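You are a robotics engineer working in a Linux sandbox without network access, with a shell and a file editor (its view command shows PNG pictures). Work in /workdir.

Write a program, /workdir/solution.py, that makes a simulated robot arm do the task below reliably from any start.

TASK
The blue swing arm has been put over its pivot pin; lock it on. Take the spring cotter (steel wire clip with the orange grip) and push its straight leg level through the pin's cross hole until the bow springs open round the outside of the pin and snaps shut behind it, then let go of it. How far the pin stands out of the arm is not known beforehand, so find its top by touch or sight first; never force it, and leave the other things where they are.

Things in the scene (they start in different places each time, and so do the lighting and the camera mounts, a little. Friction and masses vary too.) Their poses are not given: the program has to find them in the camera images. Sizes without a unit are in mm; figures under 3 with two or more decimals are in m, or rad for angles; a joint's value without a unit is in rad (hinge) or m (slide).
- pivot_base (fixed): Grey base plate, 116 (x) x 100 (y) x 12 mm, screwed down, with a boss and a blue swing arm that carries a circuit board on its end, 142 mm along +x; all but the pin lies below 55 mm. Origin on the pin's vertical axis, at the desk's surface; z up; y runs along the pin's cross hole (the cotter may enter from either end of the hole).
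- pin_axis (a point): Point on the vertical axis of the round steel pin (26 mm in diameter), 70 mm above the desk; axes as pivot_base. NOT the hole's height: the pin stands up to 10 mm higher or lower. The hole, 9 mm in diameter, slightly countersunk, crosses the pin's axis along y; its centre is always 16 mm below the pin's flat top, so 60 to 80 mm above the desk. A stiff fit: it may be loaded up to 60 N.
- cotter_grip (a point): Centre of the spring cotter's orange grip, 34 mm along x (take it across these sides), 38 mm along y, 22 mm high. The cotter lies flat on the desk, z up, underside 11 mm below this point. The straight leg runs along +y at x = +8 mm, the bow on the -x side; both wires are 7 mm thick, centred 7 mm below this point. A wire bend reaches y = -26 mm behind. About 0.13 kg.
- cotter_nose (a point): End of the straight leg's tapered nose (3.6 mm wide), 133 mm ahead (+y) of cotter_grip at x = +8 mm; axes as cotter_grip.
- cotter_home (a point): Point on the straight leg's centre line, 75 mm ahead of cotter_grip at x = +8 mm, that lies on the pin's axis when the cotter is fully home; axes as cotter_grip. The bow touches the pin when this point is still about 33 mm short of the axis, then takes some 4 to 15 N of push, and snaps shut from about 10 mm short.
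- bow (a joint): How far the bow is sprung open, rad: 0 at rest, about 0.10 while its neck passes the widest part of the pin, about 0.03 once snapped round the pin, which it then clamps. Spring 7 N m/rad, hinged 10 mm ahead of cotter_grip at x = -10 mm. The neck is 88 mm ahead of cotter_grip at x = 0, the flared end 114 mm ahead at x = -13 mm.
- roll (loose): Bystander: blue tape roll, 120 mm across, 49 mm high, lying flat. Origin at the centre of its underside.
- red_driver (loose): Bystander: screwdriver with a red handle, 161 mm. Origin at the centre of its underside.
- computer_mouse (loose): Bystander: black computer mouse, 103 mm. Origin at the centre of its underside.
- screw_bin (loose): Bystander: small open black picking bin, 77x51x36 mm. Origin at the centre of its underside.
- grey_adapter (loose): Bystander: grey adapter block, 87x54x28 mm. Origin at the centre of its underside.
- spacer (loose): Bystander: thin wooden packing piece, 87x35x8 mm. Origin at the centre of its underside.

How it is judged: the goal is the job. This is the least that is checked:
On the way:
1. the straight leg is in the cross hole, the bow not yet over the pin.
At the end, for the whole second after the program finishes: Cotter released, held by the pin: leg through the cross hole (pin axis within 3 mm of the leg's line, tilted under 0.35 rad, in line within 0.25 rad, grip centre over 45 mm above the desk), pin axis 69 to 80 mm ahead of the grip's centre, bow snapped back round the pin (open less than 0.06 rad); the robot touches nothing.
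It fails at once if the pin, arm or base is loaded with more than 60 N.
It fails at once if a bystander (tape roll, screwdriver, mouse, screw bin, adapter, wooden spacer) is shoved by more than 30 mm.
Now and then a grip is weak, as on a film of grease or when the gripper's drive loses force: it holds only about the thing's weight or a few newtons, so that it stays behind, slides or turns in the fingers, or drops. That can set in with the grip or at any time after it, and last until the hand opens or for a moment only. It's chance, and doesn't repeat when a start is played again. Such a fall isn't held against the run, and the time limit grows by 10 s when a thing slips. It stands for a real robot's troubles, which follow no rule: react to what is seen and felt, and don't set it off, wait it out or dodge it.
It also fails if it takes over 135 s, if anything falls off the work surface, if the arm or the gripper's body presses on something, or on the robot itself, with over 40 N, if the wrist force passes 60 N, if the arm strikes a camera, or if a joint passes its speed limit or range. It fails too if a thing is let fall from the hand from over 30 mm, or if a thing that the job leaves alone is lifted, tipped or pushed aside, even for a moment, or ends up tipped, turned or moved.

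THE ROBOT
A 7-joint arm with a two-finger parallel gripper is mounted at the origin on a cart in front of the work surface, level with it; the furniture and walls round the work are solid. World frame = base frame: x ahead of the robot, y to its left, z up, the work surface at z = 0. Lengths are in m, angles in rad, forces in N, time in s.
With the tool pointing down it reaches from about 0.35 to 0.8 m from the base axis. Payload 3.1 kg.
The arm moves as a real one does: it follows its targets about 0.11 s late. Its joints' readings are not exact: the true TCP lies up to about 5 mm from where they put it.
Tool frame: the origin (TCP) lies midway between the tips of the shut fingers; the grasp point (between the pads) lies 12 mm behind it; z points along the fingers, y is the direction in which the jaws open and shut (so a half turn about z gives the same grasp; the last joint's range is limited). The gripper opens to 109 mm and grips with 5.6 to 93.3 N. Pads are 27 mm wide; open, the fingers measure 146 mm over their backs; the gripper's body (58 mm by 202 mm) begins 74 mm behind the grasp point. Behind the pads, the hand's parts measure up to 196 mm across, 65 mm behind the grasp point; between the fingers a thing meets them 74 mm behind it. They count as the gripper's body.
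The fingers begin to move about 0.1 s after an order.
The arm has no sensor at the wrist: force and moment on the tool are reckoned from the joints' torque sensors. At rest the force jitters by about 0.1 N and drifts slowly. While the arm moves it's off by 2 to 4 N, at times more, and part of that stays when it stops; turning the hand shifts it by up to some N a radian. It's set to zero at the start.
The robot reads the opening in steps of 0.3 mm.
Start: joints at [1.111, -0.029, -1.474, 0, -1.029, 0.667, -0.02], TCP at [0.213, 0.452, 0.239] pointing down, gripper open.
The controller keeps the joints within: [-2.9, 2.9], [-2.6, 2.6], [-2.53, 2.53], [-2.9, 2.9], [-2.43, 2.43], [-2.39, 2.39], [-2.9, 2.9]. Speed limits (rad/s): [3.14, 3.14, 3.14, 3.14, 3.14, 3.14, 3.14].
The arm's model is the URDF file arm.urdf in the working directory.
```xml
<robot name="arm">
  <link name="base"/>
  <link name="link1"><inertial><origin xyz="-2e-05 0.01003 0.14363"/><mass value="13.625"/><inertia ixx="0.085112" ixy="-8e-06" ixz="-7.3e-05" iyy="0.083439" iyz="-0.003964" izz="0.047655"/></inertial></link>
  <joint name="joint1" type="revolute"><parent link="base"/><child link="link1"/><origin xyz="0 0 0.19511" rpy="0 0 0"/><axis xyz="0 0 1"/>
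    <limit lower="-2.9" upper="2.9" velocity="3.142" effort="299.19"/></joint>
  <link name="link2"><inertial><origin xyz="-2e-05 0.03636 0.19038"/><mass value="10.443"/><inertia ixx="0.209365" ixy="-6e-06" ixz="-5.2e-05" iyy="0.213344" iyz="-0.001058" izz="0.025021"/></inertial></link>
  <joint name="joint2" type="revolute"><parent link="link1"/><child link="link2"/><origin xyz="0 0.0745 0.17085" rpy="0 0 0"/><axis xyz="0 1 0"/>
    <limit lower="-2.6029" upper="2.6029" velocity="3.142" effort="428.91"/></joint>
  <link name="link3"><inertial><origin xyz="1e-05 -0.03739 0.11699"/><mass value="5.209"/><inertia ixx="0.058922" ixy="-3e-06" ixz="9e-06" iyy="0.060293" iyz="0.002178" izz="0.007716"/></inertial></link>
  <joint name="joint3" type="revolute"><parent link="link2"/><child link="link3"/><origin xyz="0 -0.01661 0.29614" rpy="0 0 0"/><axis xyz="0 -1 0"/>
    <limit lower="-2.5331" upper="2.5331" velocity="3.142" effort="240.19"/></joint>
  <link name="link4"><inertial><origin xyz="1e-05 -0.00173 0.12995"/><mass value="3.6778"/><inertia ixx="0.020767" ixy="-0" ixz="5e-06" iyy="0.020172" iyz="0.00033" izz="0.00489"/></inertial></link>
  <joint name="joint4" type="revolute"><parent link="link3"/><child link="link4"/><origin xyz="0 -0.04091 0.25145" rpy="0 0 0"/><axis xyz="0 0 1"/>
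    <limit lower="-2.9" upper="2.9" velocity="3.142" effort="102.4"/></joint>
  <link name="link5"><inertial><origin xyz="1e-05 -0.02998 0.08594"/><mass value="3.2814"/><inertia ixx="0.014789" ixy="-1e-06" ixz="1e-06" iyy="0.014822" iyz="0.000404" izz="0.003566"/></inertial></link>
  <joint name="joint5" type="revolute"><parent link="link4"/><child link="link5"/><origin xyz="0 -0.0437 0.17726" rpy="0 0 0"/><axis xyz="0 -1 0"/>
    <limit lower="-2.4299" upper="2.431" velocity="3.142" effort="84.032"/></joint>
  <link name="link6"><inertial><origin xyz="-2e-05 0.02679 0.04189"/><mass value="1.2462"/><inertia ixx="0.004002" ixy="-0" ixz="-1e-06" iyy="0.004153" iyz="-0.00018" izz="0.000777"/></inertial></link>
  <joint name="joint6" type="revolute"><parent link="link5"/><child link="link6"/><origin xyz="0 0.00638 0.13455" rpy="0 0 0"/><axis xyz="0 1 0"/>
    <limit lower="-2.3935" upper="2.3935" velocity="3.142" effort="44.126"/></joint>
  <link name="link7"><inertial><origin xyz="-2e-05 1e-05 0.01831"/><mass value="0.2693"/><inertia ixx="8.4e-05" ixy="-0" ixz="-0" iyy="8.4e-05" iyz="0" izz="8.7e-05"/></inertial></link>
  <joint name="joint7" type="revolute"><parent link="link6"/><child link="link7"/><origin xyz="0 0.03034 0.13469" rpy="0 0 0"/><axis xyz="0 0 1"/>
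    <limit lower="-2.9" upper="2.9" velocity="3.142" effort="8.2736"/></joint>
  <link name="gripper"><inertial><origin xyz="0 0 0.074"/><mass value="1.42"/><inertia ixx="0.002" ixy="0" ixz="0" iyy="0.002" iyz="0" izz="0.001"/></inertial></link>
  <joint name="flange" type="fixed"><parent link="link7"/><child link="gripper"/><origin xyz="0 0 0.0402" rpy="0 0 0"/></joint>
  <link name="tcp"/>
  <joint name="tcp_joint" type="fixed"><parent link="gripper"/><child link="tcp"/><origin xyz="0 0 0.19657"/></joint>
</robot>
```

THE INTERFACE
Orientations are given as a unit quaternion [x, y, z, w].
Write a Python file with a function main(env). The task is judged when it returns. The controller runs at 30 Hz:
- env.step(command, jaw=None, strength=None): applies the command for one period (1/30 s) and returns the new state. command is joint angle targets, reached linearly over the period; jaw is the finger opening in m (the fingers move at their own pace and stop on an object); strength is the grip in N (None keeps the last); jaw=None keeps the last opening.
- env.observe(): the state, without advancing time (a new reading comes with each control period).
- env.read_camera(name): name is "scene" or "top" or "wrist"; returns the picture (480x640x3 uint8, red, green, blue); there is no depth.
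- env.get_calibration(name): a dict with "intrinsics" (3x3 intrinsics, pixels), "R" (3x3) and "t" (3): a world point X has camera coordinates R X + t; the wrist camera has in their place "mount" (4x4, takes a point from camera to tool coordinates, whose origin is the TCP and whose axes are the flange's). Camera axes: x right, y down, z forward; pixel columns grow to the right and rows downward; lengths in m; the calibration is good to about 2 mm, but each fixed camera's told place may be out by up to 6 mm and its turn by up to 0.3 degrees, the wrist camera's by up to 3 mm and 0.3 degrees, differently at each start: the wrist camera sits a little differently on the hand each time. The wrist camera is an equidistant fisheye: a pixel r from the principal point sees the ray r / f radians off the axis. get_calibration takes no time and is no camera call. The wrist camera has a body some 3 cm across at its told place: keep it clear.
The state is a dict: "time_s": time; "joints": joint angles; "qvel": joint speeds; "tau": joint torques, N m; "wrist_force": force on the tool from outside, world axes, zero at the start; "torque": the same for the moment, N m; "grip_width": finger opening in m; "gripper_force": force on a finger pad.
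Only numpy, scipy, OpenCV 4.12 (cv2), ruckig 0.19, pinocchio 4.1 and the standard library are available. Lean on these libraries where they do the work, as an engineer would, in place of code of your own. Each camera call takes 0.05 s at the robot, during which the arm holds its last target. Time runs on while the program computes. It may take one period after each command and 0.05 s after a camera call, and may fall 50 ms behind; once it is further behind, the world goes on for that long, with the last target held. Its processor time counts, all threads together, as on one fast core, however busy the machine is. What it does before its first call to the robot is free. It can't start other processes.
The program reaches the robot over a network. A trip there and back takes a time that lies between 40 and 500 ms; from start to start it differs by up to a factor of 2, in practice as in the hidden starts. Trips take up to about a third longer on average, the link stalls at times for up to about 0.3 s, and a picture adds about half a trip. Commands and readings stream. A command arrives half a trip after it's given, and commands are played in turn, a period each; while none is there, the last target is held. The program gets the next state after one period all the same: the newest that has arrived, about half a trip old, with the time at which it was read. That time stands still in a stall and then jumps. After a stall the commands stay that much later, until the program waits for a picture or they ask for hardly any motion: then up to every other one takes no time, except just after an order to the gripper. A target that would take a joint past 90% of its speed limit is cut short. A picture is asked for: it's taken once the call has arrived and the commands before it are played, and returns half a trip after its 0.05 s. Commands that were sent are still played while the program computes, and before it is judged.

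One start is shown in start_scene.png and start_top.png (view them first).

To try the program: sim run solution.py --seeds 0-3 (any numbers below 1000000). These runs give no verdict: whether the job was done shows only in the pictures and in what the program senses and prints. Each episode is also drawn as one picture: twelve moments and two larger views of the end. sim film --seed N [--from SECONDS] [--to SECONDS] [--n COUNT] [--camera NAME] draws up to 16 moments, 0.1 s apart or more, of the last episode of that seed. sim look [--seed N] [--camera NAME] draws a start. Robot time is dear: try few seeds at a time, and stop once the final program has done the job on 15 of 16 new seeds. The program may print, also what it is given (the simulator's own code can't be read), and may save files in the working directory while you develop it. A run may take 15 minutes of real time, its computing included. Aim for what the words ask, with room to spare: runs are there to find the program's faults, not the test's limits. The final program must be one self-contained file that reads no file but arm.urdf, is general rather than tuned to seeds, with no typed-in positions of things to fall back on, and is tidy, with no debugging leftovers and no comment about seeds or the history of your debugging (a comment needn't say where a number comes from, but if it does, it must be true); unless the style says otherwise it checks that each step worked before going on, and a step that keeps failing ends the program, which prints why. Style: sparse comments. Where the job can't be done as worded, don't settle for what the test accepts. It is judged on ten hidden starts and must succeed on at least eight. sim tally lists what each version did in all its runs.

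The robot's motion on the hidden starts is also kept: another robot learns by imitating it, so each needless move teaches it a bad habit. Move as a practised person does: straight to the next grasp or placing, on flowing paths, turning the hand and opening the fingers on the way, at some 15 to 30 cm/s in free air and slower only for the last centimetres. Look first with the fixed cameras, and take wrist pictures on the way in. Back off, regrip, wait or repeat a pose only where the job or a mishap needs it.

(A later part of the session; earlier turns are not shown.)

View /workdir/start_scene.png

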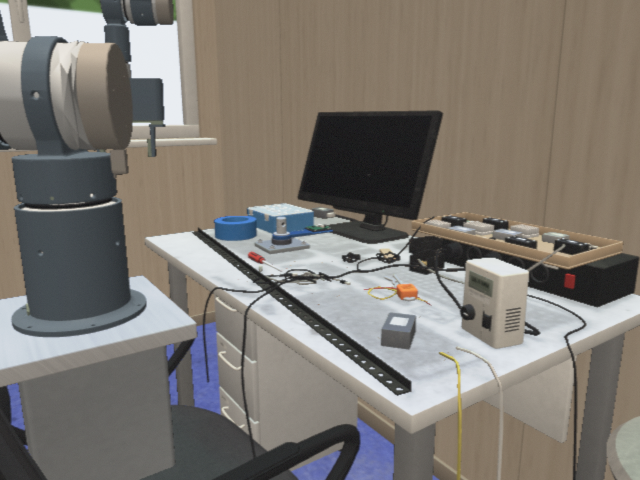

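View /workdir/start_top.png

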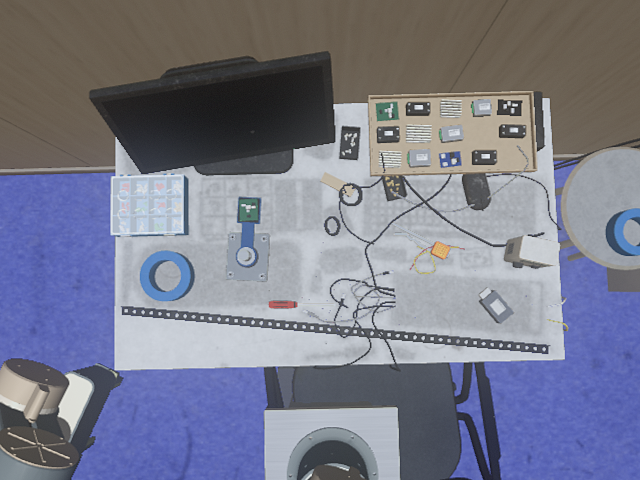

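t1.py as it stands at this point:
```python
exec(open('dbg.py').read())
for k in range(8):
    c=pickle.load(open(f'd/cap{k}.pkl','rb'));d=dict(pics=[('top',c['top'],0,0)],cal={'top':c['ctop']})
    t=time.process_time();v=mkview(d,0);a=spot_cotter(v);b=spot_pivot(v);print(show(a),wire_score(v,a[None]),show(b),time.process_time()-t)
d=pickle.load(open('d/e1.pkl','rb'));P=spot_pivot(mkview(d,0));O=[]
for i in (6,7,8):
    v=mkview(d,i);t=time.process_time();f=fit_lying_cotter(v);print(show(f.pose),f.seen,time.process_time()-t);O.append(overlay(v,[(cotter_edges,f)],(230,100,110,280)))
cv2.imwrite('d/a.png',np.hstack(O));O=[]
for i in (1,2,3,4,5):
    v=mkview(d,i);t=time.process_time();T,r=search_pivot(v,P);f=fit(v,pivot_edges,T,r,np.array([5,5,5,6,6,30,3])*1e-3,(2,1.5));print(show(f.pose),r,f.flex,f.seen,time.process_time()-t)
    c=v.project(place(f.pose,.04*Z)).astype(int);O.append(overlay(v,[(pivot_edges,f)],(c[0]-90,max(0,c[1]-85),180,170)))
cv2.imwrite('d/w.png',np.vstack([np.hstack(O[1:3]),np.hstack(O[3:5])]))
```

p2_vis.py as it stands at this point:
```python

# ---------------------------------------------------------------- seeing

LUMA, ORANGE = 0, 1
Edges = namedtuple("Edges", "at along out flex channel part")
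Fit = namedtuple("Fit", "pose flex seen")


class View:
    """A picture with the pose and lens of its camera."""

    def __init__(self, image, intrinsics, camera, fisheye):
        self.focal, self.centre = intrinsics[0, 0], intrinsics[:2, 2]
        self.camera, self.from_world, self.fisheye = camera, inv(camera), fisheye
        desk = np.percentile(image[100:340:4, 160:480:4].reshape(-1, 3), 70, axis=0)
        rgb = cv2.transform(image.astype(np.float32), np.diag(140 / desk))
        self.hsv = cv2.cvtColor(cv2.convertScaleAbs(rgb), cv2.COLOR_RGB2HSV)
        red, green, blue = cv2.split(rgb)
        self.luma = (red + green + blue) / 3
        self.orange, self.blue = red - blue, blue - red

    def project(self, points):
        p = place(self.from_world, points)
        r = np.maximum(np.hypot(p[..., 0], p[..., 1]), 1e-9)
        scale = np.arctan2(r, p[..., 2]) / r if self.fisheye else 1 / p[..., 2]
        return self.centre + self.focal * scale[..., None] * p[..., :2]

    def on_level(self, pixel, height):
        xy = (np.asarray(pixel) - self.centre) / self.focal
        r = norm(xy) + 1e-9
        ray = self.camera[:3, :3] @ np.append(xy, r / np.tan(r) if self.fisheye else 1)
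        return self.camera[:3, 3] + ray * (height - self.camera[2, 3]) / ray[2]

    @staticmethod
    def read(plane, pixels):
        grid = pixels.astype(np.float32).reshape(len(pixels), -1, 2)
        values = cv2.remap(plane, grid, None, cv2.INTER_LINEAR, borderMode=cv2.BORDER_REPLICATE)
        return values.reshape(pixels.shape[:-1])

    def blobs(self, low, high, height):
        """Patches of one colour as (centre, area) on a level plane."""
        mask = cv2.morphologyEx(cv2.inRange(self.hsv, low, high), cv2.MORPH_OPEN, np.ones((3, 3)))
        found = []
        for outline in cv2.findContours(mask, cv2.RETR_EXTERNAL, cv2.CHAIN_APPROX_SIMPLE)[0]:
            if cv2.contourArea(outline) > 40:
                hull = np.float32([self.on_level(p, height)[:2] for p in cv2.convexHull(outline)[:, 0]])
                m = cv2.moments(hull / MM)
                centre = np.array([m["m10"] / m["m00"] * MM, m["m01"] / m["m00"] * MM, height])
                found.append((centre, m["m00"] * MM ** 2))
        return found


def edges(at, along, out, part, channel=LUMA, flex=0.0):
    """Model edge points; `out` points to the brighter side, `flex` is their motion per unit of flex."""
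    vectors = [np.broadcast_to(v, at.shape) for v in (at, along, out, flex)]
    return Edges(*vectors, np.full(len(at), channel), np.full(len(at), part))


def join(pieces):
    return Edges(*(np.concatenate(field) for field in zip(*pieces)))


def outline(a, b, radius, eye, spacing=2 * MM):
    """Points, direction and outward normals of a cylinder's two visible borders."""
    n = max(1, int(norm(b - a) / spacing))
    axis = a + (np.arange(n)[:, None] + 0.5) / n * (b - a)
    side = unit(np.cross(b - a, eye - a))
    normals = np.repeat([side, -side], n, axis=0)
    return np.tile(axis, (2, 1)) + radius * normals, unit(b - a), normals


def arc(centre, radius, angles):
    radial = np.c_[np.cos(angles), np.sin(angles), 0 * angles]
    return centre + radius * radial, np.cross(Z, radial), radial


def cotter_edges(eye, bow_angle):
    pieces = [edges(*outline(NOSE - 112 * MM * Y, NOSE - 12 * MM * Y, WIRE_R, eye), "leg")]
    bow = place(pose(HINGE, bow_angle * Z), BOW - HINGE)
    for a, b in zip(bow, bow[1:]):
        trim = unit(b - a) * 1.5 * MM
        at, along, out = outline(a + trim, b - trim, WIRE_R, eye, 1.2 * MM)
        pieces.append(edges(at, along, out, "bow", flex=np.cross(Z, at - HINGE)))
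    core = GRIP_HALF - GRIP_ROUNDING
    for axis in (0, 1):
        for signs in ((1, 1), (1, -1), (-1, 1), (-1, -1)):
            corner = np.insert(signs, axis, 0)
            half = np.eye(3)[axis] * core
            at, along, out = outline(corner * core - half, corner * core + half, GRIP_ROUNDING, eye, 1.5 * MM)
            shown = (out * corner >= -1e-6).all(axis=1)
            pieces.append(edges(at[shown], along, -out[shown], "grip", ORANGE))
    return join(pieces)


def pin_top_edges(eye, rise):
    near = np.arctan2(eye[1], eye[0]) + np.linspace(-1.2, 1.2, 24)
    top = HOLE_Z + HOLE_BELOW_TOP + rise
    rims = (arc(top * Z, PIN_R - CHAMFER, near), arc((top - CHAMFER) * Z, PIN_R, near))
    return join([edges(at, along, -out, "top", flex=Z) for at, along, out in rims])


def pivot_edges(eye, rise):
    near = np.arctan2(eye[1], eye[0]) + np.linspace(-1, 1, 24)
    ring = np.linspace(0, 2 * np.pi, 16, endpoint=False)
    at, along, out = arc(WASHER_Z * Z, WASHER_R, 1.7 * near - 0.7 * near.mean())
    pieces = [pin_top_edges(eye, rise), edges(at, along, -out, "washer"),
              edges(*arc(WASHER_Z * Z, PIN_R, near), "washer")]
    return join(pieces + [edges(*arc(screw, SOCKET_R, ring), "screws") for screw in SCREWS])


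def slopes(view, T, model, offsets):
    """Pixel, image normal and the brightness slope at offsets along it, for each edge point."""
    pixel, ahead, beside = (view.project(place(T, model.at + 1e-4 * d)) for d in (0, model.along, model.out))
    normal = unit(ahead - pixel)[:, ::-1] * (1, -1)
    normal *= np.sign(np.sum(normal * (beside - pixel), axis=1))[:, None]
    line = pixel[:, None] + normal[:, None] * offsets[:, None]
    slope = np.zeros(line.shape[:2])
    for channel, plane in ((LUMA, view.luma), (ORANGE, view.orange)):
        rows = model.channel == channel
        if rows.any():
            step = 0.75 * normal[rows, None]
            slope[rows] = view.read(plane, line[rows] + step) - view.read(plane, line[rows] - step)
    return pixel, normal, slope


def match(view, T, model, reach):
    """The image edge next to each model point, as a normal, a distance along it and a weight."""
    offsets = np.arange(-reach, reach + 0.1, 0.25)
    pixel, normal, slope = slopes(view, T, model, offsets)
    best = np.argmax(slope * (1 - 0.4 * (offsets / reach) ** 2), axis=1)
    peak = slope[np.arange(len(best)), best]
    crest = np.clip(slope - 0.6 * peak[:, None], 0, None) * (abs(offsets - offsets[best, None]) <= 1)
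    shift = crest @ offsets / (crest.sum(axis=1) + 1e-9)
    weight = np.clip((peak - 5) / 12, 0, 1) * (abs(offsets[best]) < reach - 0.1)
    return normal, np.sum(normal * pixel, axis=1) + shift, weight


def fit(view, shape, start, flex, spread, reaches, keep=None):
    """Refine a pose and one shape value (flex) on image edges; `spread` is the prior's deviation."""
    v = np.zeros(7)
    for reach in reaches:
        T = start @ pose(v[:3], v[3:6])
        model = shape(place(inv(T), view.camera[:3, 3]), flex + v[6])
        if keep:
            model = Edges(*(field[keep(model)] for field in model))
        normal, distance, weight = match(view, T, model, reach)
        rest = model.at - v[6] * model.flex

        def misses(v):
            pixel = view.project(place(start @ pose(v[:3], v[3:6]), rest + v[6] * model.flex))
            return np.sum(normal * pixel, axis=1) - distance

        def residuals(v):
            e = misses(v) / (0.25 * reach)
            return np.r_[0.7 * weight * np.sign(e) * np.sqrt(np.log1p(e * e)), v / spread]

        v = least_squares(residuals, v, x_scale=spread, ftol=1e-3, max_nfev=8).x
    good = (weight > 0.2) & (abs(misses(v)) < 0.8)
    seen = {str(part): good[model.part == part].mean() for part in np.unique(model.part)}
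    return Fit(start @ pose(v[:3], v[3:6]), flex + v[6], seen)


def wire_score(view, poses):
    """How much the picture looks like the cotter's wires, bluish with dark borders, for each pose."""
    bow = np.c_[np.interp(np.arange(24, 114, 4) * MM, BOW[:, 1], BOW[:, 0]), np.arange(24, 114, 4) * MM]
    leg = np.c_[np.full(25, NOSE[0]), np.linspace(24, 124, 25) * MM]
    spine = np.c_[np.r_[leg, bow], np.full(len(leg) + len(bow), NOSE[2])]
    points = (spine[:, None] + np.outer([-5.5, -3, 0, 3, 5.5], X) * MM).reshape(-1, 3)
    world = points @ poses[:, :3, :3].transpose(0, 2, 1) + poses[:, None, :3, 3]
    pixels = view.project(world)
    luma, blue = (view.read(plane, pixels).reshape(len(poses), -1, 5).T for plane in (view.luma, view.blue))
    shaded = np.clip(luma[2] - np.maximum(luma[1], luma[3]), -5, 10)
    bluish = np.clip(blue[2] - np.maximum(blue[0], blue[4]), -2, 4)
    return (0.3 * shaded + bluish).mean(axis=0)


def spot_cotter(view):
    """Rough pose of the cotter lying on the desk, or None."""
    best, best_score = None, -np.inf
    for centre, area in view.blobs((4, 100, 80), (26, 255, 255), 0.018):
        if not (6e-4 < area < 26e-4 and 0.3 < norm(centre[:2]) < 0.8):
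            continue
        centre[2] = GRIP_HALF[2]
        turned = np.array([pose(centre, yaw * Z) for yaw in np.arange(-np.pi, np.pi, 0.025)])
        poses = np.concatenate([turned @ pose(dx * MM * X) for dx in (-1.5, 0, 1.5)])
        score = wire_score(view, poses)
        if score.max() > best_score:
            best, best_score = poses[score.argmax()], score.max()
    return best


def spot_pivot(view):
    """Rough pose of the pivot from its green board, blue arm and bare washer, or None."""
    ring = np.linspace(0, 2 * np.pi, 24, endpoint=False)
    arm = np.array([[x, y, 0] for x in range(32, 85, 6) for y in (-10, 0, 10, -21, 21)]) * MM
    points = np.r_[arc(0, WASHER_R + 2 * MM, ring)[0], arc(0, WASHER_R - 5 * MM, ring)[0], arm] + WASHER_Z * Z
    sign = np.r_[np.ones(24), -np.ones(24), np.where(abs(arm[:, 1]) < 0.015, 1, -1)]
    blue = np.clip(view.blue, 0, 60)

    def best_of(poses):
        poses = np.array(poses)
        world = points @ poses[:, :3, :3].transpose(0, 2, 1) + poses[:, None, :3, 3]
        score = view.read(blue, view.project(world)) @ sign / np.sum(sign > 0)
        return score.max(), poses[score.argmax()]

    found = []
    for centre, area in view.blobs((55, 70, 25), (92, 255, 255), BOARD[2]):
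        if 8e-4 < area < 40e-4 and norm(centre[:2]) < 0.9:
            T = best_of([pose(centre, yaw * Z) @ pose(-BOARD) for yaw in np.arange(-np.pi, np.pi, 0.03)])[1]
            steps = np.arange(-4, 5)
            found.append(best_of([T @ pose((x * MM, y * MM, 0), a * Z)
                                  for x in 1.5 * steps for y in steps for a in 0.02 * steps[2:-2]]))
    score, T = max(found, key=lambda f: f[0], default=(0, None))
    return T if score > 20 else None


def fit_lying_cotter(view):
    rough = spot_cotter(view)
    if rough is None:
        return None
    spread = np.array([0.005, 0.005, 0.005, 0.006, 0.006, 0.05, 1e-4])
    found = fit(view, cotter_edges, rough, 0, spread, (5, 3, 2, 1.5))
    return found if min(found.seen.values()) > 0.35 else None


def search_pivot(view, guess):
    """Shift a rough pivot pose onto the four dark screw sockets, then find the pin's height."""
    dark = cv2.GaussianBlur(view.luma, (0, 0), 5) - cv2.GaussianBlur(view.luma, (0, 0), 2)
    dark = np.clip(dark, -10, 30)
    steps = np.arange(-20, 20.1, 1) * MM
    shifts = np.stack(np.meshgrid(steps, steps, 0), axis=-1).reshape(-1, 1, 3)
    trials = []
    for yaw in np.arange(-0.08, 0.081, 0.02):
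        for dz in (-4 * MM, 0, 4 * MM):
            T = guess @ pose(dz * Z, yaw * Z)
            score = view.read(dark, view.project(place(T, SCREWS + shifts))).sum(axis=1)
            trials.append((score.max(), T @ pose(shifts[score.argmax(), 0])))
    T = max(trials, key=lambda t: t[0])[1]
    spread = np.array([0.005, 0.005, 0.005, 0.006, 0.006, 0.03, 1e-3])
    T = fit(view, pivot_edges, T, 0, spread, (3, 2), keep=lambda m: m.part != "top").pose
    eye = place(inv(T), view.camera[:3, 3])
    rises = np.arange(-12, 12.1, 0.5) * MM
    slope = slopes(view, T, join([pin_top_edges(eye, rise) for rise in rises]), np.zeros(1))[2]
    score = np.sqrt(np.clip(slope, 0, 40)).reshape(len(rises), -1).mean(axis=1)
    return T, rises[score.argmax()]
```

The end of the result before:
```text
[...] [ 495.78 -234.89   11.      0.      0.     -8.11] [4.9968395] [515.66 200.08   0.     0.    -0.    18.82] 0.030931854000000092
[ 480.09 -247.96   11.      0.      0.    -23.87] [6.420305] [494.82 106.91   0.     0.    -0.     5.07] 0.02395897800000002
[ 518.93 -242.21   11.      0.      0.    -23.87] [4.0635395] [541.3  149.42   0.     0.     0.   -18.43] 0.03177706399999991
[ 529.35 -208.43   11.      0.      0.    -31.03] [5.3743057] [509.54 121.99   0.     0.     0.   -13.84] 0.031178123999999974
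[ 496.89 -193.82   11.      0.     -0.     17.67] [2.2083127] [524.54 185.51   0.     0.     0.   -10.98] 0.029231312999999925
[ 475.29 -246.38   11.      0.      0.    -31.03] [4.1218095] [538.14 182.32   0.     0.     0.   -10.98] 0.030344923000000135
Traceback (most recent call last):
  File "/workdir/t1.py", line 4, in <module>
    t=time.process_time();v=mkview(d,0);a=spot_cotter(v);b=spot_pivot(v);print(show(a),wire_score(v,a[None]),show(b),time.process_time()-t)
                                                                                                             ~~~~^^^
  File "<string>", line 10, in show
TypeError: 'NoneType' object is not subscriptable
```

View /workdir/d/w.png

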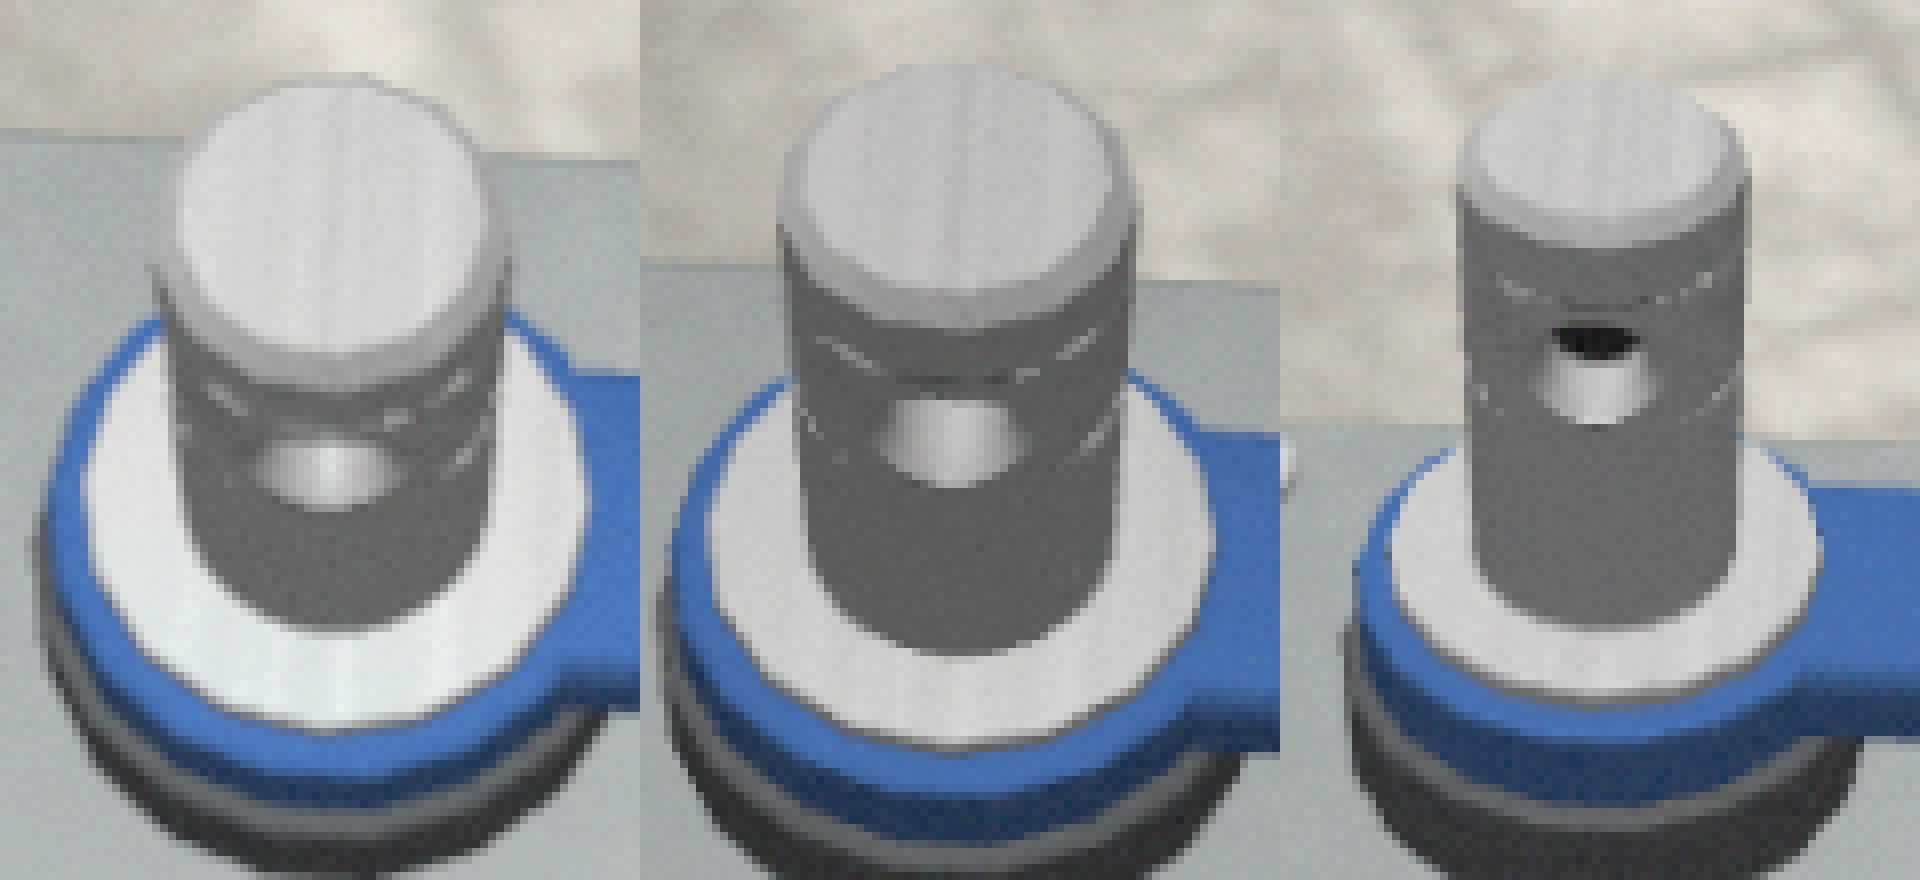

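```bash
cd /workdir; python3 - <<'E'
s=open('p2_vis.py').read()
s=s.replace("def blobs(self, low, high, height):","def blobs(self, low, high, cleaning, height):").replace("cv2.MORPH_OPEN, np.ones((3, 3)))","cleaning, np.ones((3, 3)))")
s=s.replace("(26, 255, 255), 0.018","(26, 255, 255), cv2.MORPH_OPEN, 0.018").replace("(55, 70, 25), (92, 255, 255), BOARD[2]","(50, 55, 25), (94, 255, 255), cv2.MORPH_CLOSE, BOARD[2]").replace("8e-4 < area < 40e-4","6e-4 < area < 50e-4")
open('p2_vis.py','w').write(s)
E
python3 t1.py
```

```text
[ 547.3  -188.29   11.      0.     -0.     11.94] [6.429765] [542.07 119.79   0.     0.     0.   -21.86] 0.040928520999999884
[ 495.78 -234.89   11.      0.      0.     -8.11] [4.9968395] [526.95 200.13   0.     0.    -0.    18.24] 0.036067057999999985
[ 480.09 -247.96   11.      0.      0.    -23.87] [6.420305] [505.57 110.6    0.     0.    -0.     2.77] 0.0329949249999999
[ 518.93 -242.21   11.      0.      0.    -23.87] [4.0635395] [551.53 148.6    0.     0.     0.   -17.28] 0.03536103699999993
[ 529.35 -208.43   11.      0.      0.    -31.03] [5.3743057] [520.59 123.62   0.     0.     0.   -20.72] 0.04096620200000012
[ 496.89 -193.82   11.      0.     -0.     17.67] [2.2083127] [535.28 186.87   0.     0.     0.   -14.42] 0.03740559900000018
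[ 475.29 -246.38   11.      0.      0.    -31.03] [4.1218095] [547.61 178.45   0.     0.     0.   -11.55] 0.03615985800000021
[ 558.87 -220.99   11.      0.      0.    -13.84] [4.831535] [531.5  125.53   0.     0.     0.    -5.25] 0.03139501399999989
[ 539.61 -193.63    6.11    0.07    0.03   11.75] {'bow': np.float64(0.45384615384615384), 'grip': np.float64(1.0), 'leg': np.float64(0.47)} 0.039728580999999874
[ 539.84 -195.04    9.71    0.27    0.33   11.65] {'bow': np.float64(0.7153846153846154), 'grip': np.float64(0.7567567567567568), 'leg': np.float64(0.83)} 0.03589077799999996
[ 539.69 -193.3     8.34    0.14    0.17   11.76] {'bow': np.float64(0.6076923076923076), 'grip': np.float64(1.0), 'leg': np.float64(0.75)} 0.042274941999999927
[534.64 115.63  -1.1   -0.09   0.13 -22.07] 0.012 0.011480165841798501 {'screws': np.float64(1.0), 'top': np.float64(0.5208333333333334), 'washer': np.float64(0.5)} 0.040933471
[535.18 114.62   0.13  -0.36   0.28 -22.21] 0.005 0.005452581290669166 {'screws': np.float64(1.0), 'top': np.float64(0.8541666666666666), 'washer': np.float64(0.5)} 0.04233217200000006
[535.13 117.8   -1.04   0.5    0.21 -21.91] 0.0035 0.003772000759537337 {'screws': np.float64(1.0), 'top': np.float64(0.9583333333333334), 'washer': np.float64(0.2916666666666667)} 0.03798700999999993
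[535.13 116.78  -1.1    0.4    0.2  -22.  ] 0.003 0.003268354526661957 {'screws': np.float64(1.0), 'top': np.float64(0.9791666666666666), 'washer': np.float64(0.1875)} 0.04040442099999986
[534.19 118.95  -0.28   0.2    0.19 -21.88] 0.002 0.0020115490319866495 {'screws': np.float64(1.0), 'top': np.float64(1.0), 'washer': np.float64(0.0625)} 0.038875369999999965
```

```bash
cd /workdir; cat > t3.py <<'E'
exec(open('dbg.py').read())
d=pickle.load(open('d/e1.pkl','rb'));P=spot_pivot(mkview(d,0))
V=[mkview(d,i) for i in (2,3,4,5)]
WASHER_R,WASHER_Z=.021,.044
T0=[fit(v,pivot_edges,search_pivot(v,P)[0],0,np.array([5,5,5,6,6,30,3])*1e-3,(2,1.5),keep=lambda m:m.part=='screws').pose for v in V]
near=np.linspace(-1.3,1.3,30)
for v,T in zip(V,T0):
    eye=place(inv(T),v.camera[:3,3]);a=np.arctan2(eye[1],eye[0])+near
    print(show(T),(eye*1e3).round())
    for name,rs,zs,sg in(('base',[13],np.arange(36,56,.2),1),('washer',np.arange(18,25,.2),np.arange(38,54,.2),-1),('ch',[13],np.arange(80,96,.2),-1),('top',np.arange(10,12.5,.1),np.arange(84,96,.2),-1)):
        b=[]
        for r in rs:
            for z in zs:
                at,al,o=arc(z*MM*Z,r*MM,a if name in('base','ch') else a.mean()+near*1.4);b.append((slopes(v,T,edges(at,al,sg*o,'x'),np.zeros(1))[2].mean(),r,z))
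        print('  ',name,np.round(max(b),2))
E
python3 t3.py
```

```text
[535.19 114.58   0.21  -0.4    0.18 -22.19] [ -0.  42. 307.]
   base [56.36 13.   41.2 ]
   washer [48.15 20.8  39.2 ]
   ch [14.75 13.   90.6 ]
   top [16.81 10.8  89.4 ]
[535.16 117.86  -0.87   0.62   0.14 -21.92] [   9. -107.  291.]
   base [64.64 13.   40.8 ]
   washer [51.34 20.8  39.8 ]
   ch [24.29 13.   88.  ]
   top [24.28 10.7  89.  ]
[535.08 116.55  -0.69   0.11   0.03 -22.06] [  11. -151.  276.]
   base [60.15 13.   40.2 ]
   washer [48.16 21.   39.8 ]
   ch [24.37 13.   86.4 ]
   top [21.29 11.8  84.4 ]
[534.15 118.82  -0.13   0.13   0.19 -21.88] [  17. -237.  257.]
   base [52.73 13.   40.  ]
   washer [48.95 21.   39.4 ]
   ch [30.89 13.   86.  ]
   top [24.94 11.9  84.8 ]
```

```bash
cd /workdir; sed -i 's/^WASHER_R, WASHER_Z = .*/WASHER_R, WASHER_Z = 20.9 * MM, 40 * MM/; s/^BOARD = .*/BOARD = np.array([119, 0, 45]) * MM/' p1_head.py
cat > p3_arm.py <<'E'

# ---------------------------------------------------------------- moving

class Arm:
    def __init__(self, env):
        self.env = env
        self.model = pin.buildModelFromUrdf("arm.urdf")
        self.data = self.model.createData()
        self.tcp = self.model.getFrameId("tcp")
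        self.limits = self.model.upperPositionLimit - 0.03
        self.state = env.observe()
        self.q = np.array(self.state["joints"])

    def fk(self, q):
        pin.framesForwardKinematics(self.model, self.data, q)
        return self.data.oMf[self.tcp].homogeneous.copy()

    @property
    def target(self):
        return self.fk(self.q)

    @property
    def actual(self):
        return self.fk(self.state["joints"])

    def ik(self, T, q):
        """Least joint motion to reach T, sparing the joints that head for a limit."""
        for _ in range(3):
            now = self.fk(q)
            error = np.r_[T[:3, 3] - now[:3, 3], pin.log3(T[:3, :3] @ now[:3, :3].T)]
            J = pin.computeFrameJacobian(self.model, self.data, q, self.tcp, pin.LOCAL_WORLD_ALIGNED)
            outward = q * (np.linalg.pinv(J) @ error) > 0
            freedom = np.where(outward, np.clip((self.limits - abs(q)) / 0.7, 0.01, 1) ** 2, 1)
            q = q + freedom * (J.T @ np.linalg.solve(J * freedom @ J.T + 1e-7 * np.eye(6), error))
        if (abs(q) > self.limits).any() or norm(self.fk(q)[:3, 3] - T[:3, 3]) > MM:
            raise Failure("a pose is out of the arm's reach")
        return q

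    def step(self, q=None, **grip):
        if q is not None:
            self.q = q
        self.state = self.env.step(self.q, **grip)

    def wait(self, seconds, until=lambda: False):
        for _ in range(round(seconds / DT)):
            if until():
                return True
            self.step()
        return until()

    def glide(self, goal, speed, via=(), alarm=lambda: False, **grip):
        """Follow a Bezier curve to the goal. If the alarm goes, brake on the curve and return False."""
        start = self.target
        curve = BPoly(np.array([start[:3, 3], *via, goal[:3, 3]])[:, None], [0, 1])
        turn = pin.log3(goal[:3, :3] @ start[:3, :3].T)
        u = np.linspace(0, 1, 200)
        run = np.r_[0, np.cumsum(norm(np.diff(curve(u), axis=0), axis=1) + 1e-9)]
        length = max(run[-1], norm(turn) * speed / 1.0)

        plan, profile = InputParameter(1), Trajectory(1)
        plan.target_position, plan.max_velocity = [length], [speed]
        plan.max_acceleration, plan.max_jerk = [2.5 * speed], [8 * speed]
        Ruckig(1).calculate(plan, profile)

        def advance(distance):
            share = min(distance / length, 1)
            T = pose(turn=share * turn) @ start
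            T[:3, 3] = curve(np.interp(share * run[-1], run, u))
            self.step(self.ik(T, self.q), **grip)

        for t in np.arange(DT, profile.duration + DT, DT):
            (distance,), (rate,), _ = profile.at_time(min(t, profile.duration))
            advance(distance)
            if alarm():
                while (rate := rate - 1.0 * DT) > 0:
                    distance += rate * DT
                    advance(distance)
                return False
        return True

    def look(self, name="wrist"):
        if name == "wrist":
            self.wait(0.2)
        image, lens = self.env.read_camera(name), self.env.get_calibration(name)
        self.state = self.env.observe()
        if name == "wrist":
            return View(image, lens["intrinsics"], self.actual @ lens["mount"], True)
        world_to_camera = pose(lens["t"])
        world_to_camera[:3, :3] = lens["R"]
        return View(image, lens["intrinsics"], inv(world_to_camera), False)

E
cat > logwrap.py <<'E'

import pickle, os
class Spy:
    def __init__(s,env): s.e=env;s.log=[];s.pics=[];s.q=None;s.k={}
    def step(s,q,**k):
        st=s.e.step(q,**k);s.q=q;s.log.append((q,st,k));return st
    def observe(s): return s.e.observe()
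    def get_calibration(s,n): return s.e.get_calibration(n)
    def read_camera(s,n):
        im=s.e.read_camera(n);s.pics.append((n,im,s.q,s.e.observe()));return im
_main=main
def main(env):
    s=Spy(env)
    try: _main(s)
    finally:
        k=len([f for f in os.listdir('d') if f.startswith('run')]);print('log',k)
        pickle.dump(dict(pics=s.pics,log=s.log,cal={n:env.get_calibration(n) for n in('top','scene','wrist')}),open(f'd/run{k}.pkl','wb'))
E
cat > x1.py <<'E'
LEAN=0.5
GRASP=pose((0,7*MM,0))@pose(turn=LEAN*X)@np.array([[0,-1,0,0],[-1,0,0,0],[0,0,-1,0],[0,0,0,1.]])
def show(T): return np.r_[T[:3,3]*1e3,np.degrees(pin.rpy.matrixToRpy(T[:3,:3]))].round(2)
def level(T): return pose(T[:3,3],heading(T)*Z)
def main(env):
    np.set_printoptions(suppress=True,linewidth=200)
    arm=Arm(env);v=arm.look('top');c0=spot_cotter(v);P=spot_pivot(v)
    arm.glide(c0@GRASP@pose(-.07*Z),.3,jaw=.066)
    f=fit_lying_cotter(arm.look());print(show(c0),show(f.pose),f.seen)
    P[:3,3]+=f.pose[:3,3]-c0[:3,3]
    G=level(f.pose)@GRASP
    arm.glide(G,.12)
    arm.step(jaw=0,strength=40);arm.wait(1.5,lambda:arm.state['gripper_force']>30)
    held=inv(G)@f.pose
    def inhand(v):
        g=fit(v,cotter_edges,arm.actual@held,0,np.array([3,3,2,20,6,10,.1])*1e-3,(5,3,2,1.5));print('held',show(inv(arm.actual@inv(GRASP))@g.pose),g.seen);return inv(arm.actual)@g.pose
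    def piv(v,P):
        T,r=search_pivot(v,P);f=fit(v,pivot_edges,T,r,np.array([5,5,5,6,6,30,3])*1e-3,(2,1.5));print('piv',show(f.pose),f.flex,f.seen);return f.pose,level(f.pose@pose((HOLE_Z+f.flex)*Z))
    held=inhand(arm.look())
    H=P@pose(HOLE_Z*Z)
    at=lambda y,z=0,x=0:H@pose(np.array([x,y,z])*MM-NOSE)@inv(held)
    g=at(-48);arm.glide(g,.2,via=[G[:3,3]+.06*Z,(g@pose())[:3,3]-.04*H[:3,1]])
    v=arm.look();held=inhand(v);P,H=piv(v,P)
    arm.glide(at(-20),.08);v=arm.look();held=inhand(v);P,H=piv(v,P)
    def touch(a,b,axis,lim):
        arm.glide(a,.05);arm.wait(.7);v=arm.look();F0=arm.state['wrist_force'].copy()
        def al():
            s=arm.state;F=H[:3,:3].T@(s['wrist_force']-F0)
            n=place(inv(H)@arm.actual@held,NOSE)*1e3;nc=place(inv(H)@arm.target@held,NOSE)*1e3
            if round(s['time_s']*30)%4==0 and norm(F)>.8:print(round(s['time_s'],2),n.round(2),nc.round(2),F.round(1))
            return abs(F[axis])>lim
        arm.glide(b,.003,alarm=al);arm.wait(.8,lambda:al() and False);v=arm.look();inhand(v);arm.glide(a,.03)
    arm.glide(at(-20,25),.05)
    print('top: expect 19.5');touch(at(18,23.5),at(18,16),2,2.5)
    arm.glide(at(-20,25),.05)
    v=arm.look();held=inhand(v)
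    print('face');touch(at(-16,-10),at(-5,-10),1,14)
E
cat p1_head.py p2_vis.py p3_arm.py x1.py logwrap.py > e2.py; sim run e2.py --seeds 1
```

```text
seed 1: stopped at 5.13 s: the program stopped with an error, or used up its computing time (5.13 s)
  peaks (forces smoothed over 0.04 s; joint_speed as a share of its limit): {'wrist_N': 1.37, 'joint_speed': 0.42}
  printed:
    Traceback (most recent call last):
      File "/workdir/e2.py", line 448, in main
        try: _main(s)
             ~~~~~^^^
      File "/workdir/e2.py", line 406, in main
        f=fit_lying_cotter(arm.look());print(show(c0),show(f.pose),f.seen)
                                                           ^^^^^^
    AttributeError: 'NoneType' object has no attribute 'pose'
    log 0
seed 1 drawn, picture: /workdir/pics/film_10_1.png
1 run
```

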